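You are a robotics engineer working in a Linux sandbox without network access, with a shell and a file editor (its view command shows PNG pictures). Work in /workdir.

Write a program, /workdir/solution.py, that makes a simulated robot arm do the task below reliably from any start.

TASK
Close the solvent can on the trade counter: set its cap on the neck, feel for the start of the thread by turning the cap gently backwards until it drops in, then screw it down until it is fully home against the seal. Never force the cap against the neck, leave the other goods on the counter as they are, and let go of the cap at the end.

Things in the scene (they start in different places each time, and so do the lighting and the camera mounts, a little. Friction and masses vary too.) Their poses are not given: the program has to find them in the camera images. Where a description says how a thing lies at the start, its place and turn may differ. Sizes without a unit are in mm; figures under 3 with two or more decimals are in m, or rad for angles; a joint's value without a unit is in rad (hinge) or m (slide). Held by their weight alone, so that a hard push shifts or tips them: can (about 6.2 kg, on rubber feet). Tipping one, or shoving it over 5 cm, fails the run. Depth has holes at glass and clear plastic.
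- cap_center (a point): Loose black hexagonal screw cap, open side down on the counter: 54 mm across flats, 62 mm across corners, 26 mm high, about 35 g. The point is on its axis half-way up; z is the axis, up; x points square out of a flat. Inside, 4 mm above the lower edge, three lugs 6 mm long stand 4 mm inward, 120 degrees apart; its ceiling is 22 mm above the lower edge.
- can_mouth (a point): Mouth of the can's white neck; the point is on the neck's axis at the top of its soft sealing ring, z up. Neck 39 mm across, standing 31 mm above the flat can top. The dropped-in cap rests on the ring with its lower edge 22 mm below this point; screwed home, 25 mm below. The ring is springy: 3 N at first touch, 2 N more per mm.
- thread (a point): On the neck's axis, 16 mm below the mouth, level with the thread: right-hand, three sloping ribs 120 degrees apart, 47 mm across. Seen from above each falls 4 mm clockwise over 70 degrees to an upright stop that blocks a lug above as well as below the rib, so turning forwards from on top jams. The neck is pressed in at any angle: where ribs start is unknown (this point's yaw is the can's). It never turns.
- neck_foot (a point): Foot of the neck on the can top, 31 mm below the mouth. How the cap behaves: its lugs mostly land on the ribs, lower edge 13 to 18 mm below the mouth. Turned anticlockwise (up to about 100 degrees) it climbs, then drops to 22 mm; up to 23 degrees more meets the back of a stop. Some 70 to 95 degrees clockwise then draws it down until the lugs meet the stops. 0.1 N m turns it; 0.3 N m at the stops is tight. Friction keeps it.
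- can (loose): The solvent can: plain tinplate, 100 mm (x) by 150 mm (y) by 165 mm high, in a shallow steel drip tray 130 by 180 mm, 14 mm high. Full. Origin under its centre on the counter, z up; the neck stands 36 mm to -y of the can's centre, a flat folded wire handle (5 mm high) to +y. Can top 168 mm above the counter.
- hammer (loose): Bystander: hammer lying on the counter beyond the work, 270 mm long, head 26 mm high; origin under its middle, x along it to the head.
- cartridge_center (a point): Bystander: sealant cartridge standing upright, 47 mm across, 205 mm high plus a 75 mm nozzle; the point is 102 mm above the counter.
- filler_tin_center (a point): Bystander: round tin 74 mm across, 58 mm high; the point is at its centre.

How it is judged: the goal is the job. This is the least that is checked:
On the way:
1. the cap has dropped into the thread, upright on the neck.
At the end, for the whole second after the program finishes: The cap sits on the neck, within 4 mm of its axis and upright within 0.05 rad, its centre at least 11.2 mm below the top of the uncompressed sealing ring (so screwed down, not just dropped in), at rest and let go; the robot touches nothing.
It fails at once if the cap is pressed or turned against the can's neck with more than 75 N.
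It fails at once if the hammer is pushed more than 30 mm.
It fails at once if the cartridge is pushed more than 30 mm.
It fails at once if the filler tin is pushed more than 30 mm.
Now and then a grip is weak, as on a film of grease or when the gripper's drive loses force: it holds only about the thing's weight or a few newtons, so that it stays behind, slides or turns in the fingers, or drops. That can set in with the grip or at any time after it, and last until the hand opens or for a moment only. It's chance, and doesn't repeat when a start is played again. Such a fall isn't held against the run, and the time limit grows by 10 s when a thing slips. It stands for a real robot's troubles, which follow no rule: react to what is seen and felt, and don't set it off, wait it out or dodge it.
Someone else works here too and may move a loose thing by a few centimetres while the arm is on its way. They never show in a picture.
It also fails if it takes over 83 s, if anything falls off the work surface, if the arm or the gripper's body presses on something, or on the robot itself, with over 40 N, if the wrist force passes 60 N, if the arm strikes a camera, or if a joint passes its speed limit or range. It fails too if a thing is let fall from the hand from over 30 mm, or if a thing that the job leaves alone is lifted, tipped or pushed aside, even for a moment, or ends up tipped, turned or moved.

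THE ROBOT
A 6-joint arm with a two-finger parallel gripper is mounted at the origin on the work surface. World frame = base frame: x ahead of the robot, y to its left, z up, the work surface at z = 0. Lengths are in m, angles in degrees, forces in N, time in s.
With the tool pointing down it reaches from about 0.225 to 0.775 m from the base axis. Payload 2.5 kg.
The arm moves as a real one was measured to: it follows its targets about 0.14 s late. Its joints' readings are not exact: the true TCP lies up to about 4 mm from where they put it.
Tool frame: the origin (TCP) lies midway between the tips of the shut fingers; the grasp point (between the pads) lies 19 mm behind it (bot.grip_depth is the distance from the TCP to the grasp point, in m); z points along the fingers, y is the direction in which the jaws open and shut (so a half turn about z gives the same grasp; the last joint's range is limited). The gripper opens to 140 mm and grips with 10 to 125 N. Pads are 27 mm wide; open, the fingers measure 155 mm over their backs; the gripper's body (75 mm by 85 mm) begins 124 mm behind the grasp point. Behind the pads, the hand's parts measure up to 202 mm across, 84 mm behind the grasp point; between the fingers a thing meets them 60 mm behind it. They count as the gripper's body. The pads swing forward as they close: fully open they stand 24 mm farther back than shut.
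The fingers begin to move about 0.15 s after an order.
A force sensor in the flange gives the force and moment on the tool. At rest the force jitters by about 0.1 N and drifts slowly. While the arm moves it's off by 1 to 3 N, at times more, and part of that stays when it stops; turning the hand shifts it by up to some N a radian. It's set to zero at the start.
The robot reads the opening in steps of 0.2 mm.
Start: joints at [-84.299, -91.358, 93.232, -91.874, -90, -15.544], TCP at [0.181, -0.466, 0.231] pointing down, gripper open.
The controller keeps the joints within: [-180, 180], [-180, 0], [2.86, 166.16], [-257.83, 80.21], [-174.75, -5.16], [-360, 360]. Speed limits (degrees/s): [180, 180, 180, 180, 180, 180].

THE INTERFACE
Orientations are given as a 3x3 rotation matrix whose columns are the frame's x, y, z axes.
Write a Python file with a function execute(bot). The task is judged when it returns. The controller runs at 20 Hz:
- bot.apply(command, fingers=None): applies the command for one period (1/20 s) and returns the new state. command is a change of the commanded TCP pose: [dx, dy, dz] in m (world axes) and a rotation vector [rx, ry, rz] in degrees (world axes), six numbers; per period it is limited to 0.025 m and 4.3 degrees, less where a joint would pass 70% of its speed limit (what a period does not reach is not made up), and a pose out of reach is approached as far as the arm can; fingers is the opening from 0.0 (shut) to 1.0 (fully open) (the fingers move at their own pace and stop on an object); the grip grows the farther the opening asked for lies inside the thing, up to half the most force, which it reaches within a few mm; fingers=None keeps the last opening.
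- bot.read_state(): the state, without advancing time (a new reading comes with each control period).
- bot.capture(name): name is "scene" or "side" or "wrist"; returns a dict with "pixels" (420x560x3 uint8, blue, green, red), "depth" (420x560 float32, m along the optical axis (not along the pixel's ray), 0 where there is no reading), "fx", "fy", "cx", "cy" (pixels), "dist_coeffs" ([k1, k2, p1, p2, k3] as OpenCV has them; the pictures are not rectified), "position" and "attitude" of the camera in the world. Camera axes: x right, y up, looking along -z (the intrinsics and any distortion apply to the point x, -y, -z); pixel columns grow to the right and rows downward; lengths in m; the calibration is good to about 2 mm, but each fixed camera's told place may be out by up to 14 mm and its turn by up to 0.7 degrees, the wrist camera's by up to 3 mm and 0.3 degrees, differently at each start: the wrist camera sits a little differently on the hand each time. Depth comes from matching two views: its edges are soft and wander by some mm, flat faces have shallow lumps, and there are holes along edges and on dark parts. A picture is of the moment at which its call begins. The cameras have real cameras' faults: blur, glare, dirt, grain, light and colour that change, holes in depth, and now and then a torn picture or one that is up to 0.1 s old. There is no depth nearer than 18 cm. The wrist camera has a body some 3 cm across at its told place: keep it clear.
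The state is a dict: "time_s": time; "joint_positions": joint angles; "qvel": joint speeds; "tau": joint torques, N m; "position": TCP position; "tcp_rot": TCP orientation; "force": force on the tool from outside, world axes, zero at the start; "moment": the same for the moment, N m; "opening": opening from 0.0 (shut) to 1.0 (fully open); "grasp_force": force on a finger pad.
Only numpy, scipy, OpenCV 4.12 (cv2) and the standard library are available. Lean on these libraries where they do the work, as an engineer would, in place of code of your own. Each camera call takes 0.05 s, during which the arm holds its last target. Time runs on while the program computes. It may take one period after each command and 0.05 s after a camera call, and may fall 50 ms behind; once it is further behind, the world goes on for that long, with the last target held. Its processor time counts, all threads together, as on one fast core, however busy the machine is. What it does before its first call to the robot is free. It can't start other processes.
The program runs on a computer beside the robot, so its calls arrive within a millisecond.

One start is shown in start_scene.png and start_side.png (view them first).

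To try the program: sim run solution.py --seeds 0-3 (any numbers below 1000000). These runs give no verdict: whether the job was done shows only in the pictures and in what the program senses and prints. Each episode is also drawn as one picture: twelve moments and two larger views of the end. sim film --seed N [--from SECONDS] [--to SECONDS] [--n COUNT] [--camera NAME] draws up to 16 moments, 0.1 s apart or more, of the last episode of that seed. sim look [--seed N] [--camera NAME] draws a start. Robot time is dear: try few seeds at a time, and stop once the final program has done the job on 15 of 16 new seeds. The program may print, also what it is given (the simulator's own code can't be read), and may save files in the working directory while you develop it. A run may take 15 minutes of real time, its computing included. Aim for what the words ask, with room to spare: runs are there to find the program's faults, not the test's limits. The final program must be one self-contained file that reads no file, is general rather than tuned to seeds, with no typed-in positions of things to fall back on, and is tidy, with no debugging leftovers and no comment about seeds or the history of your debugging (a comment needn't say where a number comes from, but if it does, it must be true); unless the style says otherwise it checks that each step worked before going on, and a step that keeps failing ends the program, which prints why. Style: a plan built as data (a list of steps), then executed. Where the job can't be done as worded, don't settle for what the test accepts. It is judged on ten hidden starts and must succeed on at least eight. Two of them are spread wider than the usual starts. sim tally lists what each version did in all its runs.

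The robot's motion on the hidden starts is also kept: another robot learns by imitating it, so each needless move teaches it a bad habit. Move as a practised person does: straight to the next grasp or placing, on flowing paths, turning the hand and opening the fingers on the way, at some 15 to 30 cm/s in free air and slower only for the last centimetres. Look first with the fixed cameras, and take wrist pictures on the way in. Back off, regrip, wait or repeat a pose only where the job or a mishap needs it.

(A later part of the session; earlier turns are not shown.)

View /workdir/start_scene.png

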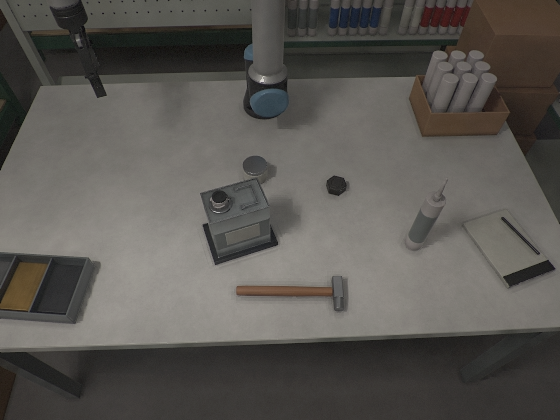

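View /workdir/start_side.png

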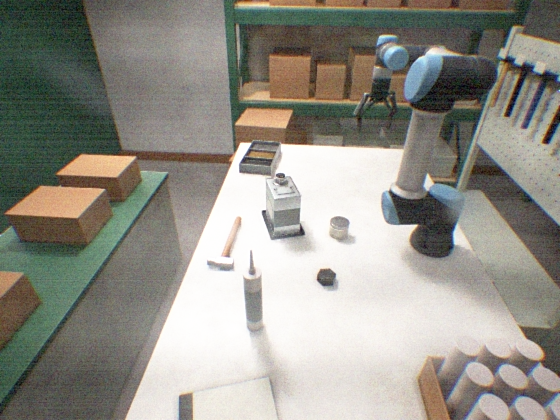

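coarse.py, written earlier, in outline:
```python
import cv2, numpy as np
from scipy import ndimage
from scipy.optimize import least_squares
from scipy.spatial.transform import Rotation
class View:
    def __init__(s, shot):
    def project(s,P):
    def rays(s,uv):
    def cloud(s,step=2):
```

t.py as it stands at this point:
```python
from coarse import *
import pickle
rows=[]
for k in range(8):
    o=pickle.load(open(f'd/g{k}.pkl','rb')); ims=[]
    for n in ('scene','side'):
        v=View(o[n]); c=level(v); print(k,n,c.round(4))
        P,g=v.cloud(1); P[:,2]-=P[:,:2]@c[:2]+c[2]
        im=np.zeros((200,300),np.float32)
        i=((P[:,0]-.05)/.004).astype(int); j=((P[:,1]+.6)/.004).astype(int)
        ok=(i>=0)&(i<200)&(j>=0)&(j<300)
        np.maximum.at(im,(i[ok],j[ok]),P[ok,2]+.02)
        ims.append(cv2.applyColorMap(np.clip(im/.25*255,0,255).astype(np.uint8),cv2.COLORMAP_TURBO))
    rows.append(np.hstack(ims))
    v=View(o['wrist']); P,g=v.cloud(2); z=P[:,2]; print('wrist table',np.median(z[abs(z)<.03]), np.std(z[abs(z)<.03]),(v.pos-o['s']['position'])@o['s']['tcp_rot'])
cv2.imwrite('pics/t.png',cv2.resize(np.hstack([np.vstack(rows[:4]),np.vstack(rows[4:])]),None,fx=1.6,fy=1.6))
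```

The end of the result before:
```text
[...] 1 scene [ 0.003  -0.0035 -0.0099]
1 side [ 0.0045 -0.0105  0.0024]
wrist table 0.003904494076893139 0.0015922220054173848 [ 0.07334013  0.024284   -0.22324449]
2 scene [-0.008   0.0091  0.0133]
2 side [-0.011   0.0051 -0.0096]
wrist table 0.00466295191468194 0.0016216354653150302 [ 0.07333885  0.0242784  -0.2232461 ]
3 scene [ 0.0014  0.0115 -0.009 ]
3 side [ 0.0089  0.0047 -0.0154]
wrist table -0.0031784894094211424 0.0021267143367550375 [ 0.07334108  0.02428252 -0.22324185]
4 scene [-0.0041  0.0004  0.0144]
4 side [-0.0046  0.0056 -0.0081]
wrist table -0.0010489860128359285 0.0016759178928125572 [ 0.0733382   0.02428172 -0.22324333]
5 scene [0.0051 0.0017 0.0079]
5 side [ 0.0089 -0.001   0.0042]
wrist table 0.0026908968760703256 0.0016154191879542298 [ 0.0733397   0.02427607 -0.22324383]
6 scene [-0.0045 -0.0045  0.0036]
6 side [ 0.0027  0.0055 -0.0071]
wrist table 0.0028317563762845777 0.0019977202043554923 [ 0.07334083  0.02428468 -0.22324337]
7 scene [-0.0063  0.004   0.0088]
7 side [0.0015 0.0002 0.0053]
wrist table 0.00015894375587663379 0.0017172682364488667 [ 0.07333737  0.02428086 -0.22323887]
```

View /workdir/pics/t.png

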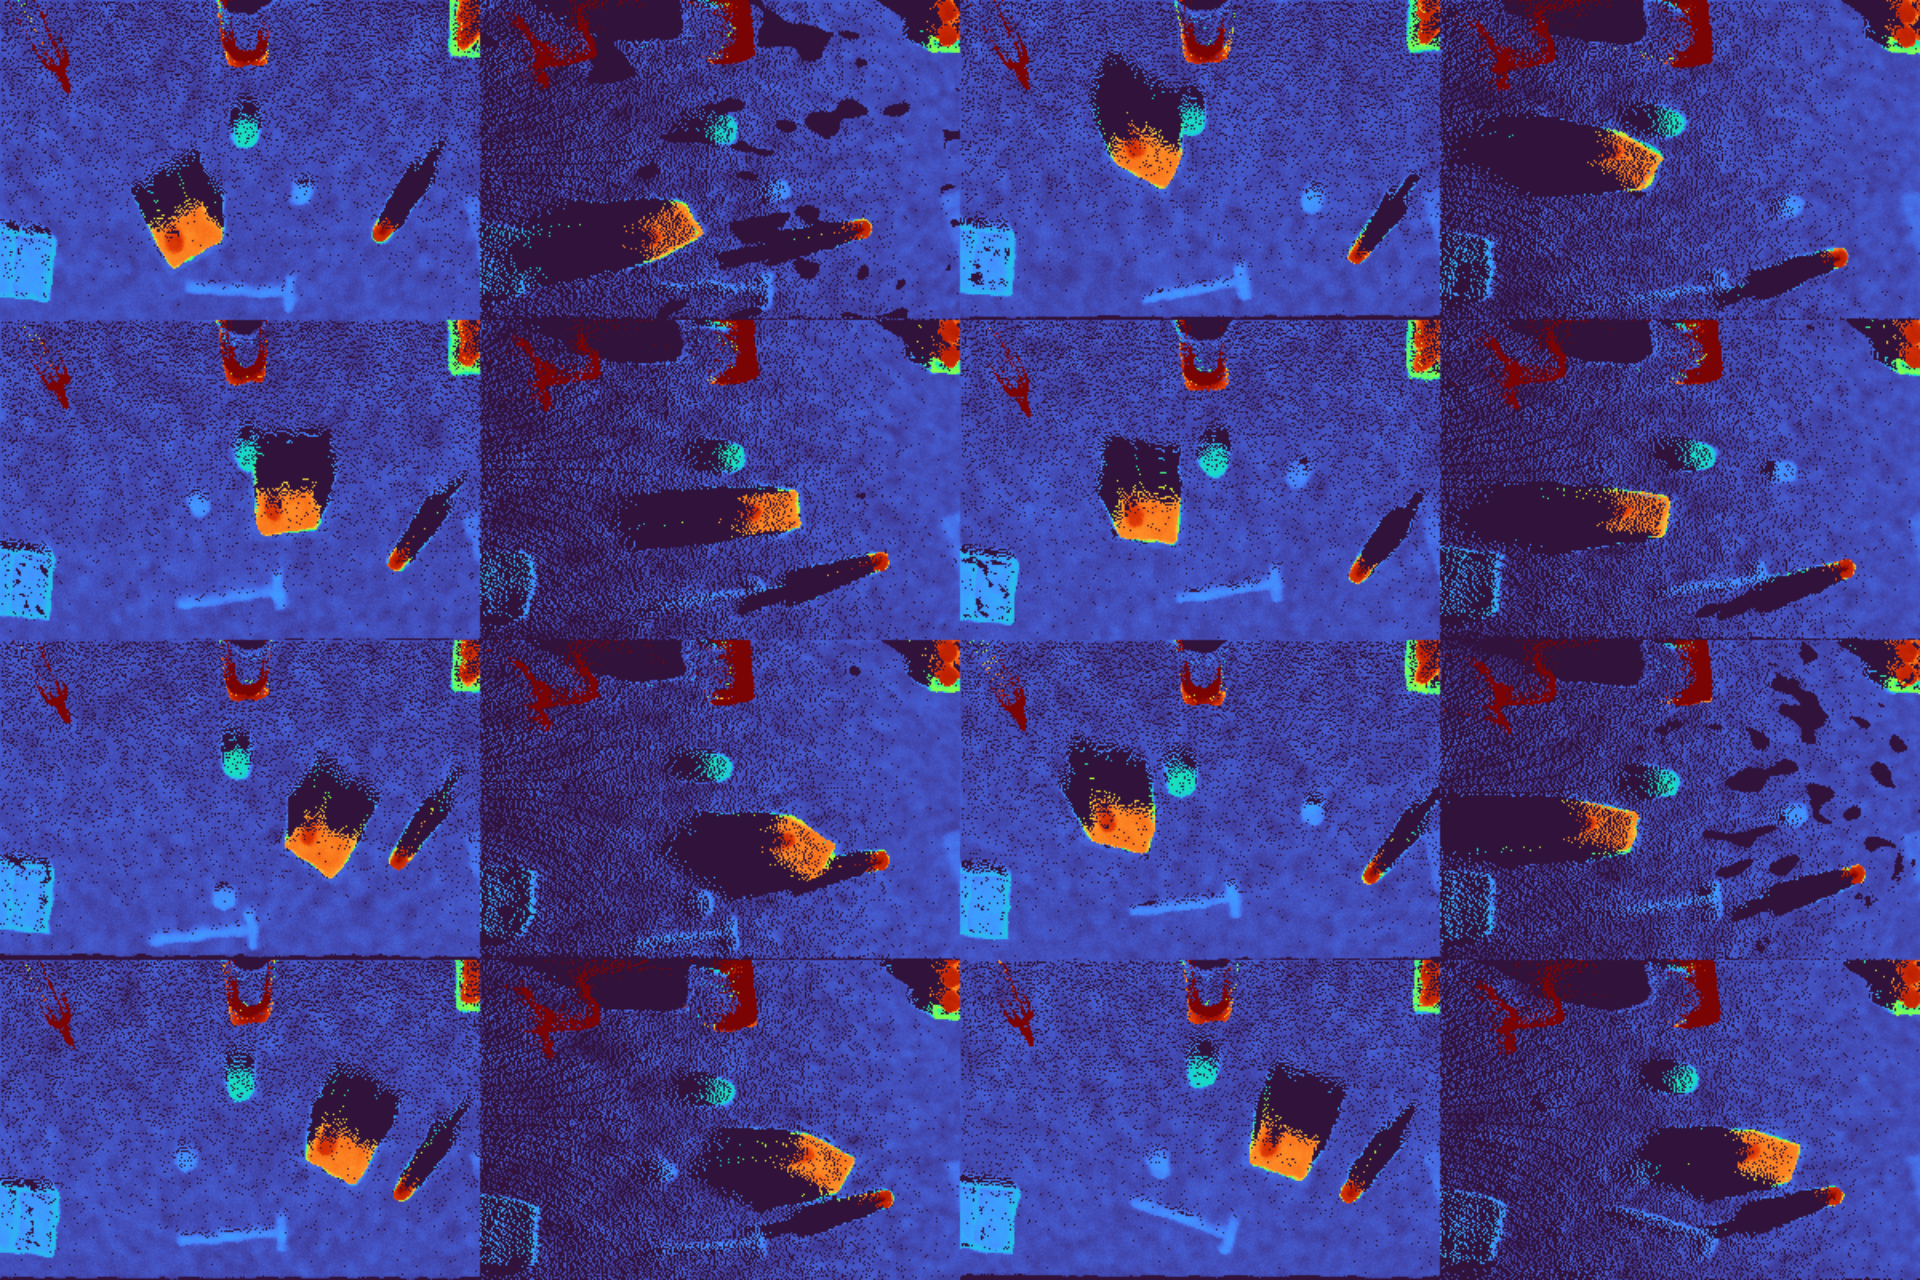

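```bash
cd /workdir; cat >> coarse.py <<'E'
def levelled(view):
    c=level(view); view.pos[2]-=c[2]+c[:2]@[.45,0]
    return view
def find_can(view):
    P,_=view.cloud(2)
    r=np.hypot(P[:,0],P[:,1])
    P=P[(r>.2)&(r<.85)&(P[:,0]>0)&(P[:,2]>CAN_TOP-.02)&(P[:,2]<.3)]
    ij=((P[:,:2]+[0,.85])/.01).astype(int)
    grid=np.zeros((86,171),bool); low=P[:,2]<CAN_TOP+.015; grid[tuple(ij[low].T)]=True
    lab,n=ndimage.label(ndimage.binary_opening(ndimage.binary_closing(grid),np.ones((3,3))))
    best=None
    for k in range(1,n+1):
        m=ndimage.binary_fill_holes(ndimage.binary_closing(lab==k,iterations=3)); a=m.sum()
        Q=P[m[tuple(ij.T)]]
        if 80<a<260 and np.mean(Q[:,2]>MOUTH_Z+.02)<.05 and (best is None or abs(a-160)<best[0]): best=(abs(a-160),Q,a)
    Q=best[1]; top=np.median(Q[:,2]); hi=Q[Q[:,2]>np.percentile(Q[:,2],94)]
    return np.median(hi[:,:2],0),np.array(cv2.minAreaRect(Q[:,:2].astype(np.float32))[0]),best[2]
def find_cap(view):
    g=cv2.GaussianBlur(view.gray,(0,0),1)
    bg=cv2.morphologyEx(g,cv2.MORPH_CLOSE,np.ones((45,45),np.uint8))
    n,lab,st,cen=cv2.connectedComponentsWithStats(cv2.morphologyEx((g<.6*bg).astype(np.uint8),cv2.MORPH_OPEN,np.ones((7,7),np.uint8)))
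    out=[]
    for k in range(1,n):
        d=view.rays(cen[k])[0]; p=view.pos+d*(.013-view.pos[2])/d[2]
        if d[2]>=0 or not .2<np.hypot(*p[:2])<.8: continue
        a=np.arange(12)*np.pi/6
        V=np.array([[p[0]+.0285*np.cos(t),p[1]+.0285*np.sin(t),z] for t in a for z in (0,.026)])
        m=np.zeros(g.shape,np.uint8); cv2.fillConvexPoly(m,cv2.convexHull(view.project(V).round().astype(np.int32)),1); m=m>0
        iou=(m&(lab==k)).sum()/(m|(lab==k)).sum()
        v,u=np.nonzero(m&(view.depth>0))
        if len(v)<10: continue
        z=np.percentile((view.pos+view.rays(np.c_[u,v])*view.depth[v,u,None])[:,2],75)
        if .008<z<.04: out.append((round(iou,2),p[:2].round(3),round(z,3)))
    return sorted(out,key=lambda t:-t[0])
E
cat > t.py <<'E'
from coarse import *
import pickle
np.set_printoptions(precision=3,legacy='1.25')
for k in range(8):
    o=pickle.load(open(f'd/g{k}.pkl','rb'))
    for n in ('scene','side'):
        v=levelled(View(o[n]))
        try: c=find_can(v)
        except Exception as e: c=e
        print(k,n,c,find_cap(v)[:2])
E
python3 t.py
cat coarse.py > ex1.py; cat >> ex1.py <<'E'
import pickle
def down(yaw):
    c,s=np.cos(yaw),np.sin(yaw); return np.array([[c,s,0],[s,-c,0],[0,0,-1.]])
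def execute(bot):
    log=[];shots=[]
    s=bot.read_state(); cmd=[s['position'].copy(),np.arctan2(s['tcp_rot'][1,0],s['tcp_rot'][0,0])]
    def step(p,y,f=None):
        s=bot.apply(np.r_[p-cmd[0],0,0,np.degrees(y-cmd[1])],f); cmd[:]=[p.copy(),y]; log.append((p.copy(),y,f,s)); return s
    def move(p,y,T,f=None):
        p0,y0=cmd; p=np.array(p); n=int(T*20)
        for i in range(1,n+1):
            u=i/n; u=u*u*(3-2*u); step(p0+(p-p0)*u,y0+(y-y0)*u,f)
    def hold(T,f=None):
        for i in range(int(T*20)): step(*cmd,f)
    def snap(tag):
        s=bot.read_state(); c=bot.capture('wrist'); shots.append((tag,c,s)); return c
    v=levelled(View(bot.capture('scene'))); neck,cen,_=find_can(v); cap=find_cap(v)[0][1]
    snap('start')
    y=cmd[1]
    move([*cap,.26],y,3.5,.6); hold(.3); snap('hi')
    move([*cap,.1],y,1); hold(.4); w=View(snap('mid'))
    g=cv2.GaussianBlur(w.gray,(0,0),1); uv=w.project([*cap,.013]).astype(int)
    m=cv2.morphologyEx((g<.55*np.percentile(g,70)).astype(np.uint8),cv2.MORPH_OPEN,np.ones((5,5),np.uint8))
    n,lab=cv2.connectedComponents(m); vv,uu=np.nonzero(lab==lab[uv[1],uv[0]])
    d=w.rays(np.c_[uu,vv]); Q=w.pos+d*((.026-w.pos[2])/d[:,2:])
    c=Q[:,:2].mean(0); z=(Q[:,0]-c[0])+1j*(Q[:,1]-c[1]); a=np.angle((z**6).sum())/6+np.pi/6
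    d=w.rays([[uu.mean(),vv.mean()]])[0]; c=(w.pos+d*(.013-w.pos[2])/d[2])[:2]
    y+=(a-(y+np.pi/2)+np.pi/6)%(np.pi/3)-np.pi/6
    print(cap,c,neck,len(uu))
    move([*c,.04],y,1);hold(.3);snap('low')
    move([*c,.006],y,.8);hold(.3);snap('pre')
    hold(1.2,.3);snap('grip'); print(bot.read_state())
    move([*c,.26],y,1.5); snap('up')
    X=down(y)[:2,0]
    move([*(neck-.05*X),.25],y,2);hold(.3);snap('n1')
    move([*(neck-.04*X),.215],y,.6);hold(.3);snap('n2')
    move([*(neck),.215],y,.6);hold(.3);snap('n3')
    pickle.dump((log,shots,neck,c),open('d/e%d.pkl'%int(abs(cap[0]*1e3)),'wb'))
E
sim run ex1.py --seeds 0-3; ls d pics
```

```text
0 scene (array([ 0.657, -0.161]), array([ 0.634, -0.13 ]), 174) [(0.9, array([0.543, 0.15 ]), 0.028), (0.35, array([ 0.415, -0.006]), 0.026)]
0 side (array([ 0.646, -0.154]), array([ 0.625, -0.126]), 114) [(0.75, array([0.528, 0.149]), 0.024)]
1 scene (array([0.534, 0.081]), array([0.535, 0.119]), 154) [(0.91, array([ 0.514, -0.103]), 0.026), (0.1, array([0.752, 0.091]), 0.024)]
1 side (array([0.531, 0.095]), array([0.527, 0.135]), 107) [(0.27, array([0.727, 0.05 ]), 0.02), (0.24, array([0.506, 0.179]), 0.038)]
2 scene (array([0.546, 0.17 ]), array([0.56 , 0.204]), 157) [(0.89, array([ 0.701, -0.041]), 0.023), (0.29, array([0.609, 0.166]), 0.025)]
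2 side (array([0.552, 0.177]), array([0.576, 0.202]), 144) [(0.82, array([ 0.704, -0.037]), 0.02), (0.3, array([0.533, 0.237]), 0.034)]
3 scene (array([0.523, 0.216]), array([0.532, 0.252]), 139) [(0.87, array([ 0.552, -0.136]), 0.023), (0.21, array([0.75 , 0.086]), 0.023)]
3 side (array([0.539, 0.222]), array([0.56 , 0.251]), 142) [(0.73, array([ 0.573, -0.138]), 0.026), (0.18, array([0.589, 0.317]), 0.033)]
4 scene (array([ 0.426, -0.166]), array([ 0.439, -0.131]), 153) [(0.9, array([0.562, 0.281]), 0.026), (0.25, array([ 0.525, -0.092]), 0.013)]
4 side (array([ 0.433, -0.154]), array([ 0.455, -0.12 ]), 112) [(0.87, array([0.567, 0.282]), 0.025), (0.7, array([0.752, 0.108]), 0.019)]
5 scene (array([ 0.543, -0.162]), array([ 0.546, -0.126]), 140) [(0.87, array([0.448, 0.242]), 0.022), (0.47, array([0.43 , 0.023]), 0.039)]
5 side (array([ 0.528, -0.134]), array([ 0.53 , -0.093]), 109) [(0.8, array([0.431, 0.263]), 0.024), (0.28, array([ 0.499, -0.022]), 0.012)]
6 scene (array([ 0.51 , -0.229]), array([ 0.515, -0.193]), 154) [(0.89, array([0.488, 0.277]), 0.025), (0.68, array([0.026, 0.508]), 0.011)]
6 side (array([ 0.512, -0.219]), array([ 0.517, -0.18 ]), 112) [(0.76, array([0.487, 0.288]), 0.028)]
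7 scene (array([0.528, 0.17 ]), array([0.525, 0.208]), 148) [(0.87, array([ 0.566, -0.101]), 0.023), (0.24, array([0.58 , 0.192]), 0.031)]
7 side (array([0.528, 0.188]), array([0.543, 0.221]), 131) []
seed 0: ran (16.25 s)
  peaks (forces smoothed over 0.04 s; joint_speed as a share of its limit): {'wrist_N': 7.63, 'joint_speed': 0.19}
  printed:
    [ 0.701 -0.041] [ 0.70871863 -0.03608689] [0.54600384 0.17022088] 3042
    {'time_s': 9.15, 'joint_positions': array([ -13.79911554,  -55.52923604,   80.16756715, -114.6502299 ,
            -89.99883536,   39.35119974]), 'qvel': array([ 0.02886148,  0.10260606,  0.09241117, -0.00586678, -0.00184265,
            0.0654075 ]), 'tau': array([-8.16083633e-04, -4.76013870e+01, -2.16805355e+01, -2.52726115e+00,
           -5.74762262e-02,  3.84954824e-03]), 'position': array([ 0.70877503, -0.03609059,  0.00611071]), 'tcp_rot': array([[ 5.99717724e-01, -8.00211603e-01,  2.06527648e-04],
           [-8.00211616e-01, -5.99717741e-01, -2.97937719e-05],
           [ 1.47699616e-04, -1.47397970e-04, -9.99999978e-01]]), 'force': array([-1.58848803,  0.14630164,  0.48639605]), 'moment': array([ 0.04184613, -0.02529107,  0.00602387]), 'grasp_force': 3.800792387714864, 'opening': 0.38468571428571424}
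seed 1: ran (16.25 s)
  peaks (forces smoothed over 0.04 s; joint_speed as a share of its limit): {'wrist_N': 8.55, 'joint_speed': 0.25}
  printed:
    [0.543 0.15 ] [0.53747727 0.15330317] [ 0.6569825  -0.16132123] 3802
    {'time_s': 9.15, 'joint_positions': array([   2.04889708,  -73.77610835,  108.06763239, -124.36530228,
            -89.99746026,   78.83715915]), 'qvel': array([ 0.09114765,  0.03041743,  0.04725989, -0.15087169,  0.06262779,
           -0.02156753]), 'tau': array([-8.93637056e-02, -2.97171721e+01, -1.76218890e+01, -2.18087765e+00,
           -5.89010468e-02, -1.88364899e-02]), 'position': array([0.53790876, 0.1533448 , 0.00648409]), 'tcp_rot': array([[ 2.28550214e-01, -9.73531277e-01,  1.28526482e-03],
           [-9.73532104e-01, -2.28550288e-01,  9.03358235e-05],
           [ 2.05802897e-04, -1.27189284e-03, -9.99999170e-01]]), 'force': array([0.07993262, 0.59188412, 6.23351164]), 'moment': array([ 0.05329153,  0.1333858 , -0.00502586]), 'grasp_force': 63.6688569188118, 'opening': 0.36598571428571425}
seed 2: ran (16.25 s)
  peaks (forces smoothed over 0.04 s; joint_speed as a share of its limit): {'wrist_N': 8.5, 'joint_speed': 0.2}; upsets: ['cap was moved 19 mm at 4.5 s']
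  printed:
    [ 0.552 -0.136] [ 0.57114965 -0.15710566] [0.52322051 0.21635864] 3795
    {'time_s': 9.15, 'joint_positions': array([ -28.45423002,  -69.73950609,  102.44897907, -122.71380873,
            -89.99883536,   40.46090439]), 'qvel': array([-0.00158869, -0.02988814, -0.00803332, -0.06639567,  0.11890282,
            0.02097151]), 'tau': array([-1.87061953e-02, -3.60798652e+01, -2.02032190e+01, -2.56740996e+00,
           -1.92375232e-02, -1.14762210e-02]), 'position': array([ 0.57117742, -0.15711392,  0.0060172 ]), 'tcp_rot': array([[ 3.59750359e-01, -9.33048591e-01,  7.62165659e-05],
           [-9.33048593e-01, -3.59750362e-01, -1.81837187e-05],
           [ 4.43852303e-05, -6.45721603e-05, -9.99999997e-01]]), 'force': array([ 0.32405021, -0.65915884, -0.01654172]), 'moment': array([ 0.01187412, -0.05926857, -0.00102217]), 'grasp_force': 0.9806364309042692, 'opening': 0.3860214285714285}
seed 3: ran (16.25 s)
  peaks (forces smoothed over 0.04 s; joint_speed as a share of its limit): {'wrist_N': 11.51, 'joint_speed': 0.21}; upsets: ['cap was moved 25 mm at 2.4 s']
  printed:
    [ 0.514 -0.103] [ 0.49537132 -0.08246201] [0.53371946 0.08114332] 4723
    {'time_s': 9.15, 'joint_positions': array([ -24.92572674,  -80.77398568,  117.09653051, -126.41694955,
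            -90.00433576,   40.20513603]), 'qvel': array([-0.01501204,  0.00717037, -0.02590184,  0.00158775,  0.04990379,
            0.10390273]), 'tau': array([-1.74411505e-01, -2.27198611e+01, -1.62670497e+01, -2.11903122e+00,
            7.70850796e-02,  2.66117916e-03]), 'position': array([ 0.49586893, -0.08271063,  0.00660779]), 'tcp_rot': array([[ 4.20546154e-01, -9.07269967e-01,  1.46230785e-03],
           [-9.07270204e-01, -4.20547494e-01, -7.63024717e-04],
           [ 1.30723931e-03, -1.00582123e-03, -9.99998640e-01]]), 'force': array([-0.90867563, -0.13974511,  8.84036286]), 'moment': array([ 0.12707408,  0.44654892, -0.01054079]), 'grasp_force': 61.66601242497336, 'opening': 0.40204999999999996}
seed 0 drawn, picture: /workdir/pics/film_12_0.png
seed 1 drawn, picture: /workdir/pics/film_12_1.png
seed 2 drawn, picture: /workdir/pics/film_12_2.png
seed 3 drawn, picture: /workdir/pics/film_12_3.png
4 run
d:
e514.pkl
e543.pkl
e552.pkl
e701.pkl
g0.pkl
g1.pkl
g2.pkl
g3.pkl
g4.pkl
g5.pkl
g6.pkl
g7.pkl

pics:
a0.png
a1.png
film_12_0.png
film_12_1.png
film_12_2.png
film_12_3.png
t.png
w.png
```

```bash
cd /workdir; cat > t.py <<'E'
from coarse import *
import pickle,glob
rows=[]
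for f in ['e701','e543','e552','e514']:
    log,shots,neck,c=pickle.load(open(f'd/{f}.pkl','rb'))
    d={t:c for t,c,s in shots}
    rows.append(np.hstack([d[t]['pixels'][60:340,130:410] for t in ('mid','low','pre','grip','up','n1','n2','n3')]))
    print(f,[ (round(s['time_s'],2),round(s['opening']*140,1),round(s['grasp_force'],1)) for p,y,ff,s in log if 7.9<s['time_s']][:24:2],[ (round(s['opening']*140,1),round(s['grasp_force'],1)) for t,c,s in shots])
cv2.imwrite('pics/t.png',np.vstack(rows))
E
python3 t.py
```

View /workdir/pics/t.png

View /workdir/pics/film_12_1.png

```text
e701 [(7.95, 84.0, 0.0), (8.05, 84.0, 0.0), (8.15, 61.7, 0.0), (8.25, 51.2, 64.9), (8.35, 51.2, 65.0), (8.45, 51.2, 65.0), (8.55, 51.2, 65.0), (8.65, 51.2, 65.0), (8.75, 51.2, 65.0), (8.85, 51.2, 65.0), (8.95, 51.2, 65.0), (9.05, 51.2, 64.9)] [(140.1, 0.0), (84.0, 0.0), (84.0, 0.0), (84.0, 0.0), (84.0, 0.0), (53.3, 19.1), (50.9, 67.7), (50.9, 67.7), (50.9, 67.7), (50.9, 67.7)]
e543 [(7.95, 84.0, 0.0), (8.05, 84.0, 0.0), (8.15, 61.7, 0.2), (8.25, 51.2, 63.7), (8.35, 51.2, 63.7), (8.45, 51.2, 63.7), (8.55, 51.2, 63.7), (8.65, 51.2, 63.7), (8.75, 51.2, 63.7), (8.85, 51.2, 63.7), (8.95, 51.2, 63.7), (9.05, 51.2, 63.7)] [(140.1, 0.0), (84.0, 0.0), (84.0, 0.0), (84.0, 0.0), (84.0, 0.0), (51.2, 63.7), (51.2, 63.0), (51.2, 63.0), (51.2, 63.0), (51.2, 63.0)]
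e552 [(7.95, 84.0, 0.0), (8.05, 84.0, 0.0), (8.15, 61.7, 0.0), (8.25, 51.2, 64.2), (8.35, 51.2, 64.2), (8.45, 52.2, 47.0), (8.55, 53.9, 1.7), (8.65, 54.0, 1.0), (8.75, 54.0, 1.0), (8.85, 54.0, 1.0), (8.95, 54.0, 1.0), (9.05, 54.0, 1.0)] [(140.1, 0.0), (84.0, 0.0), (84.0, 0.0), (84.0, 0.0), (84.0, 0.0), (54.0, 1.0), (42.1, 0.0), (42.1, 0.0), (42.1, 0.0), (42.1, 0.0)]
e514 [(7.95, 84.0, 0.0), (8.05, 84.0, 0.0), (8.15, 61.7, 0.0), (8.25, 56.3, 61.7), (8.35, 56.3, 61.7), (8.45, 56.3, 61.7), (8.55, 56.3, 61.7), (8.65, 56.3, 61.7), (8.75, 56.3, 61.7), (8.85, 56.3, 61.7), (8.95, 56.3, 61.7), (9.05, 56.3, 61.7)] [(140.1, 0.0), (84.0, 0.0), (84.0, 0.0), (84.0, 0.0), (84.0, 0.0), (56.3, 61.7), (56.3, 62.5), (56.3, 62.5), (56.3, 62.5), (56.3, 62.5)]
```

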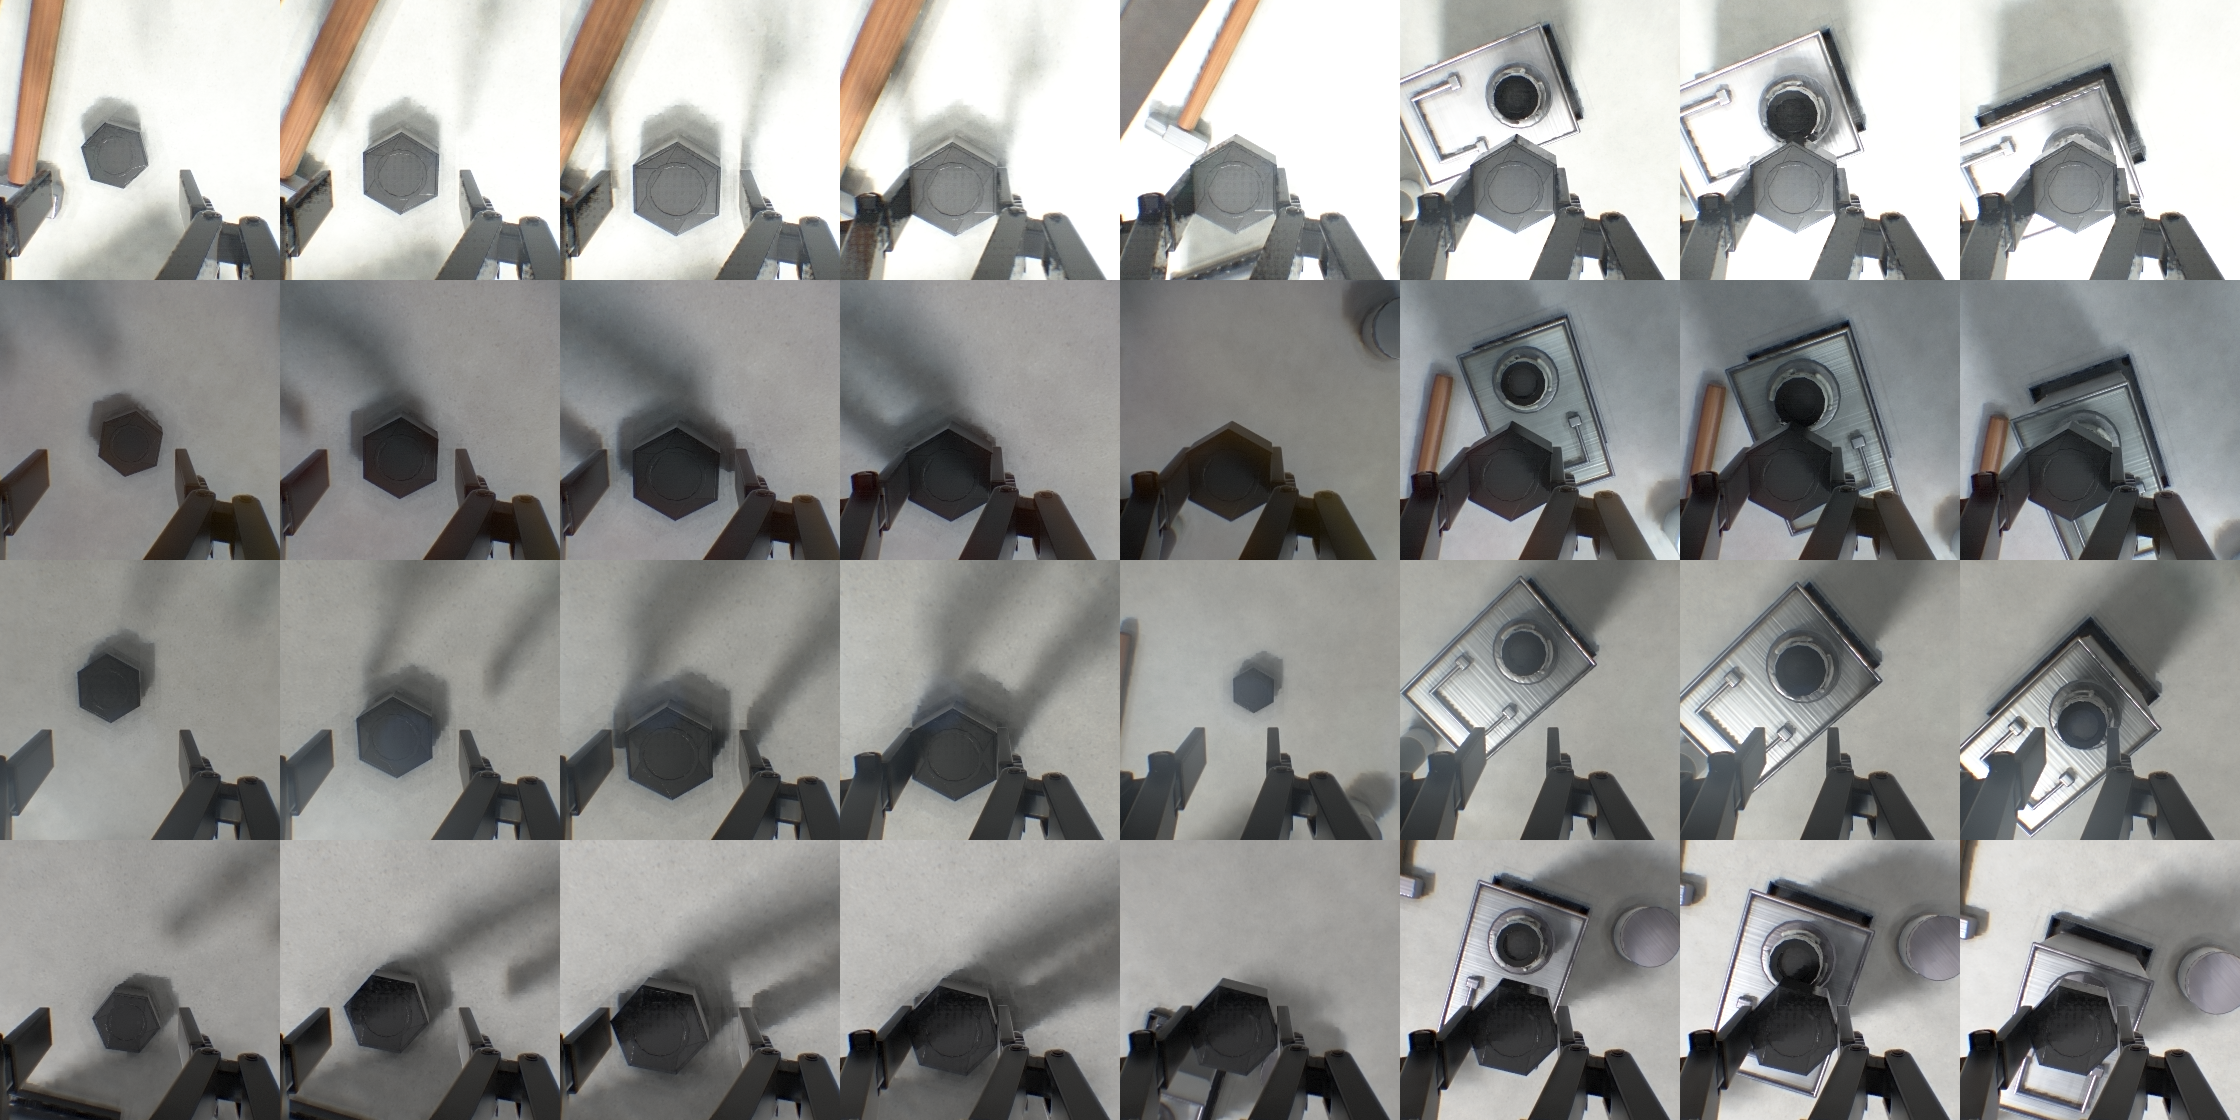

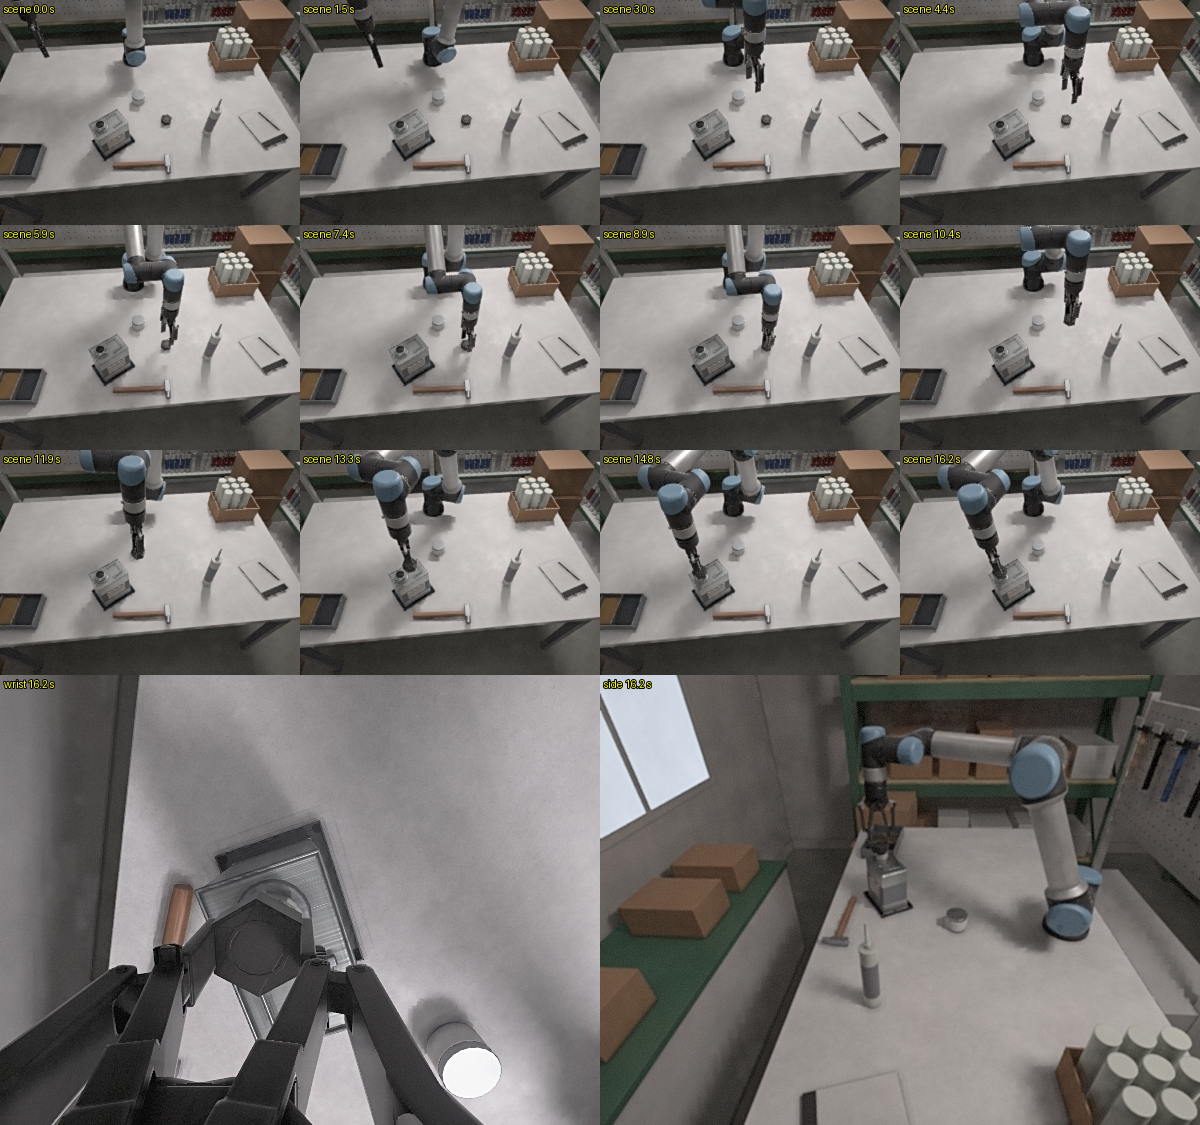

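```bash
cd /workdir; cat > t.py <<'E'
from coarse import *
import pickle,glob
rows=[]
for f in ['e701','e543','e552','e514']:
    log,shots,neck,c=pickle.load(open(f'd/{f}.pkl','rb'))
    d={t:c for t,c,s in shots}
    r=[]
    for t,(y,x) in (('n1',(100,190)),('pre',(185,185))):
        im=d[t]['pixels'][y:y+120,x:x+120]; im=cv2.normalize(im,None,0,255,cv2.NORM_MINMAX)
        r.append(cv2.resize(im,None,fx=4,fy=4,interpolation=cv2.INTER_CUBIC))
        v=View(d[t]); vv,uu=np.mgrid[y:y+120,x:x+120]; dd=v.depth[vv,uu]
        z=v.pos[2]+v.rays(np.c_[uu.ravel(),vv.ravel()])[:,2].reshape(120,120)*dd
        lo=.16 if t=='n1' else -.01
        h=cv2.applyColorMap(np.clip((z-lo)/.05*255,0,255).astype(np.uint8),cv2.COLORMAP_TURBO);h[dd==0]=0
        r.append(cv2.resize(h,None,fx=4,fy=4,interpolation=cv2.INTER_NEAREST))
    rows.append(np.hstack(r))
cv2.imwrite('pics/t.png',np.vstack(rows))
r=[]
for k in range(8):
    im=pickle.load(open(f'd/g{k}.pkl','rb'))['wrist']['pixels']
    r.append(cv2.resize(np.vstack([im[220:300,70:150],im[220:300,335:415]]),None,fx=3,fy=3,interpolation=cv2.INTER_CUBIC))
cv2.imwrite('pics/w.png',np.hstack(r))
E
python3 t.py
```

View /workdir/pics/t.png

View /workdir/pics/w.png

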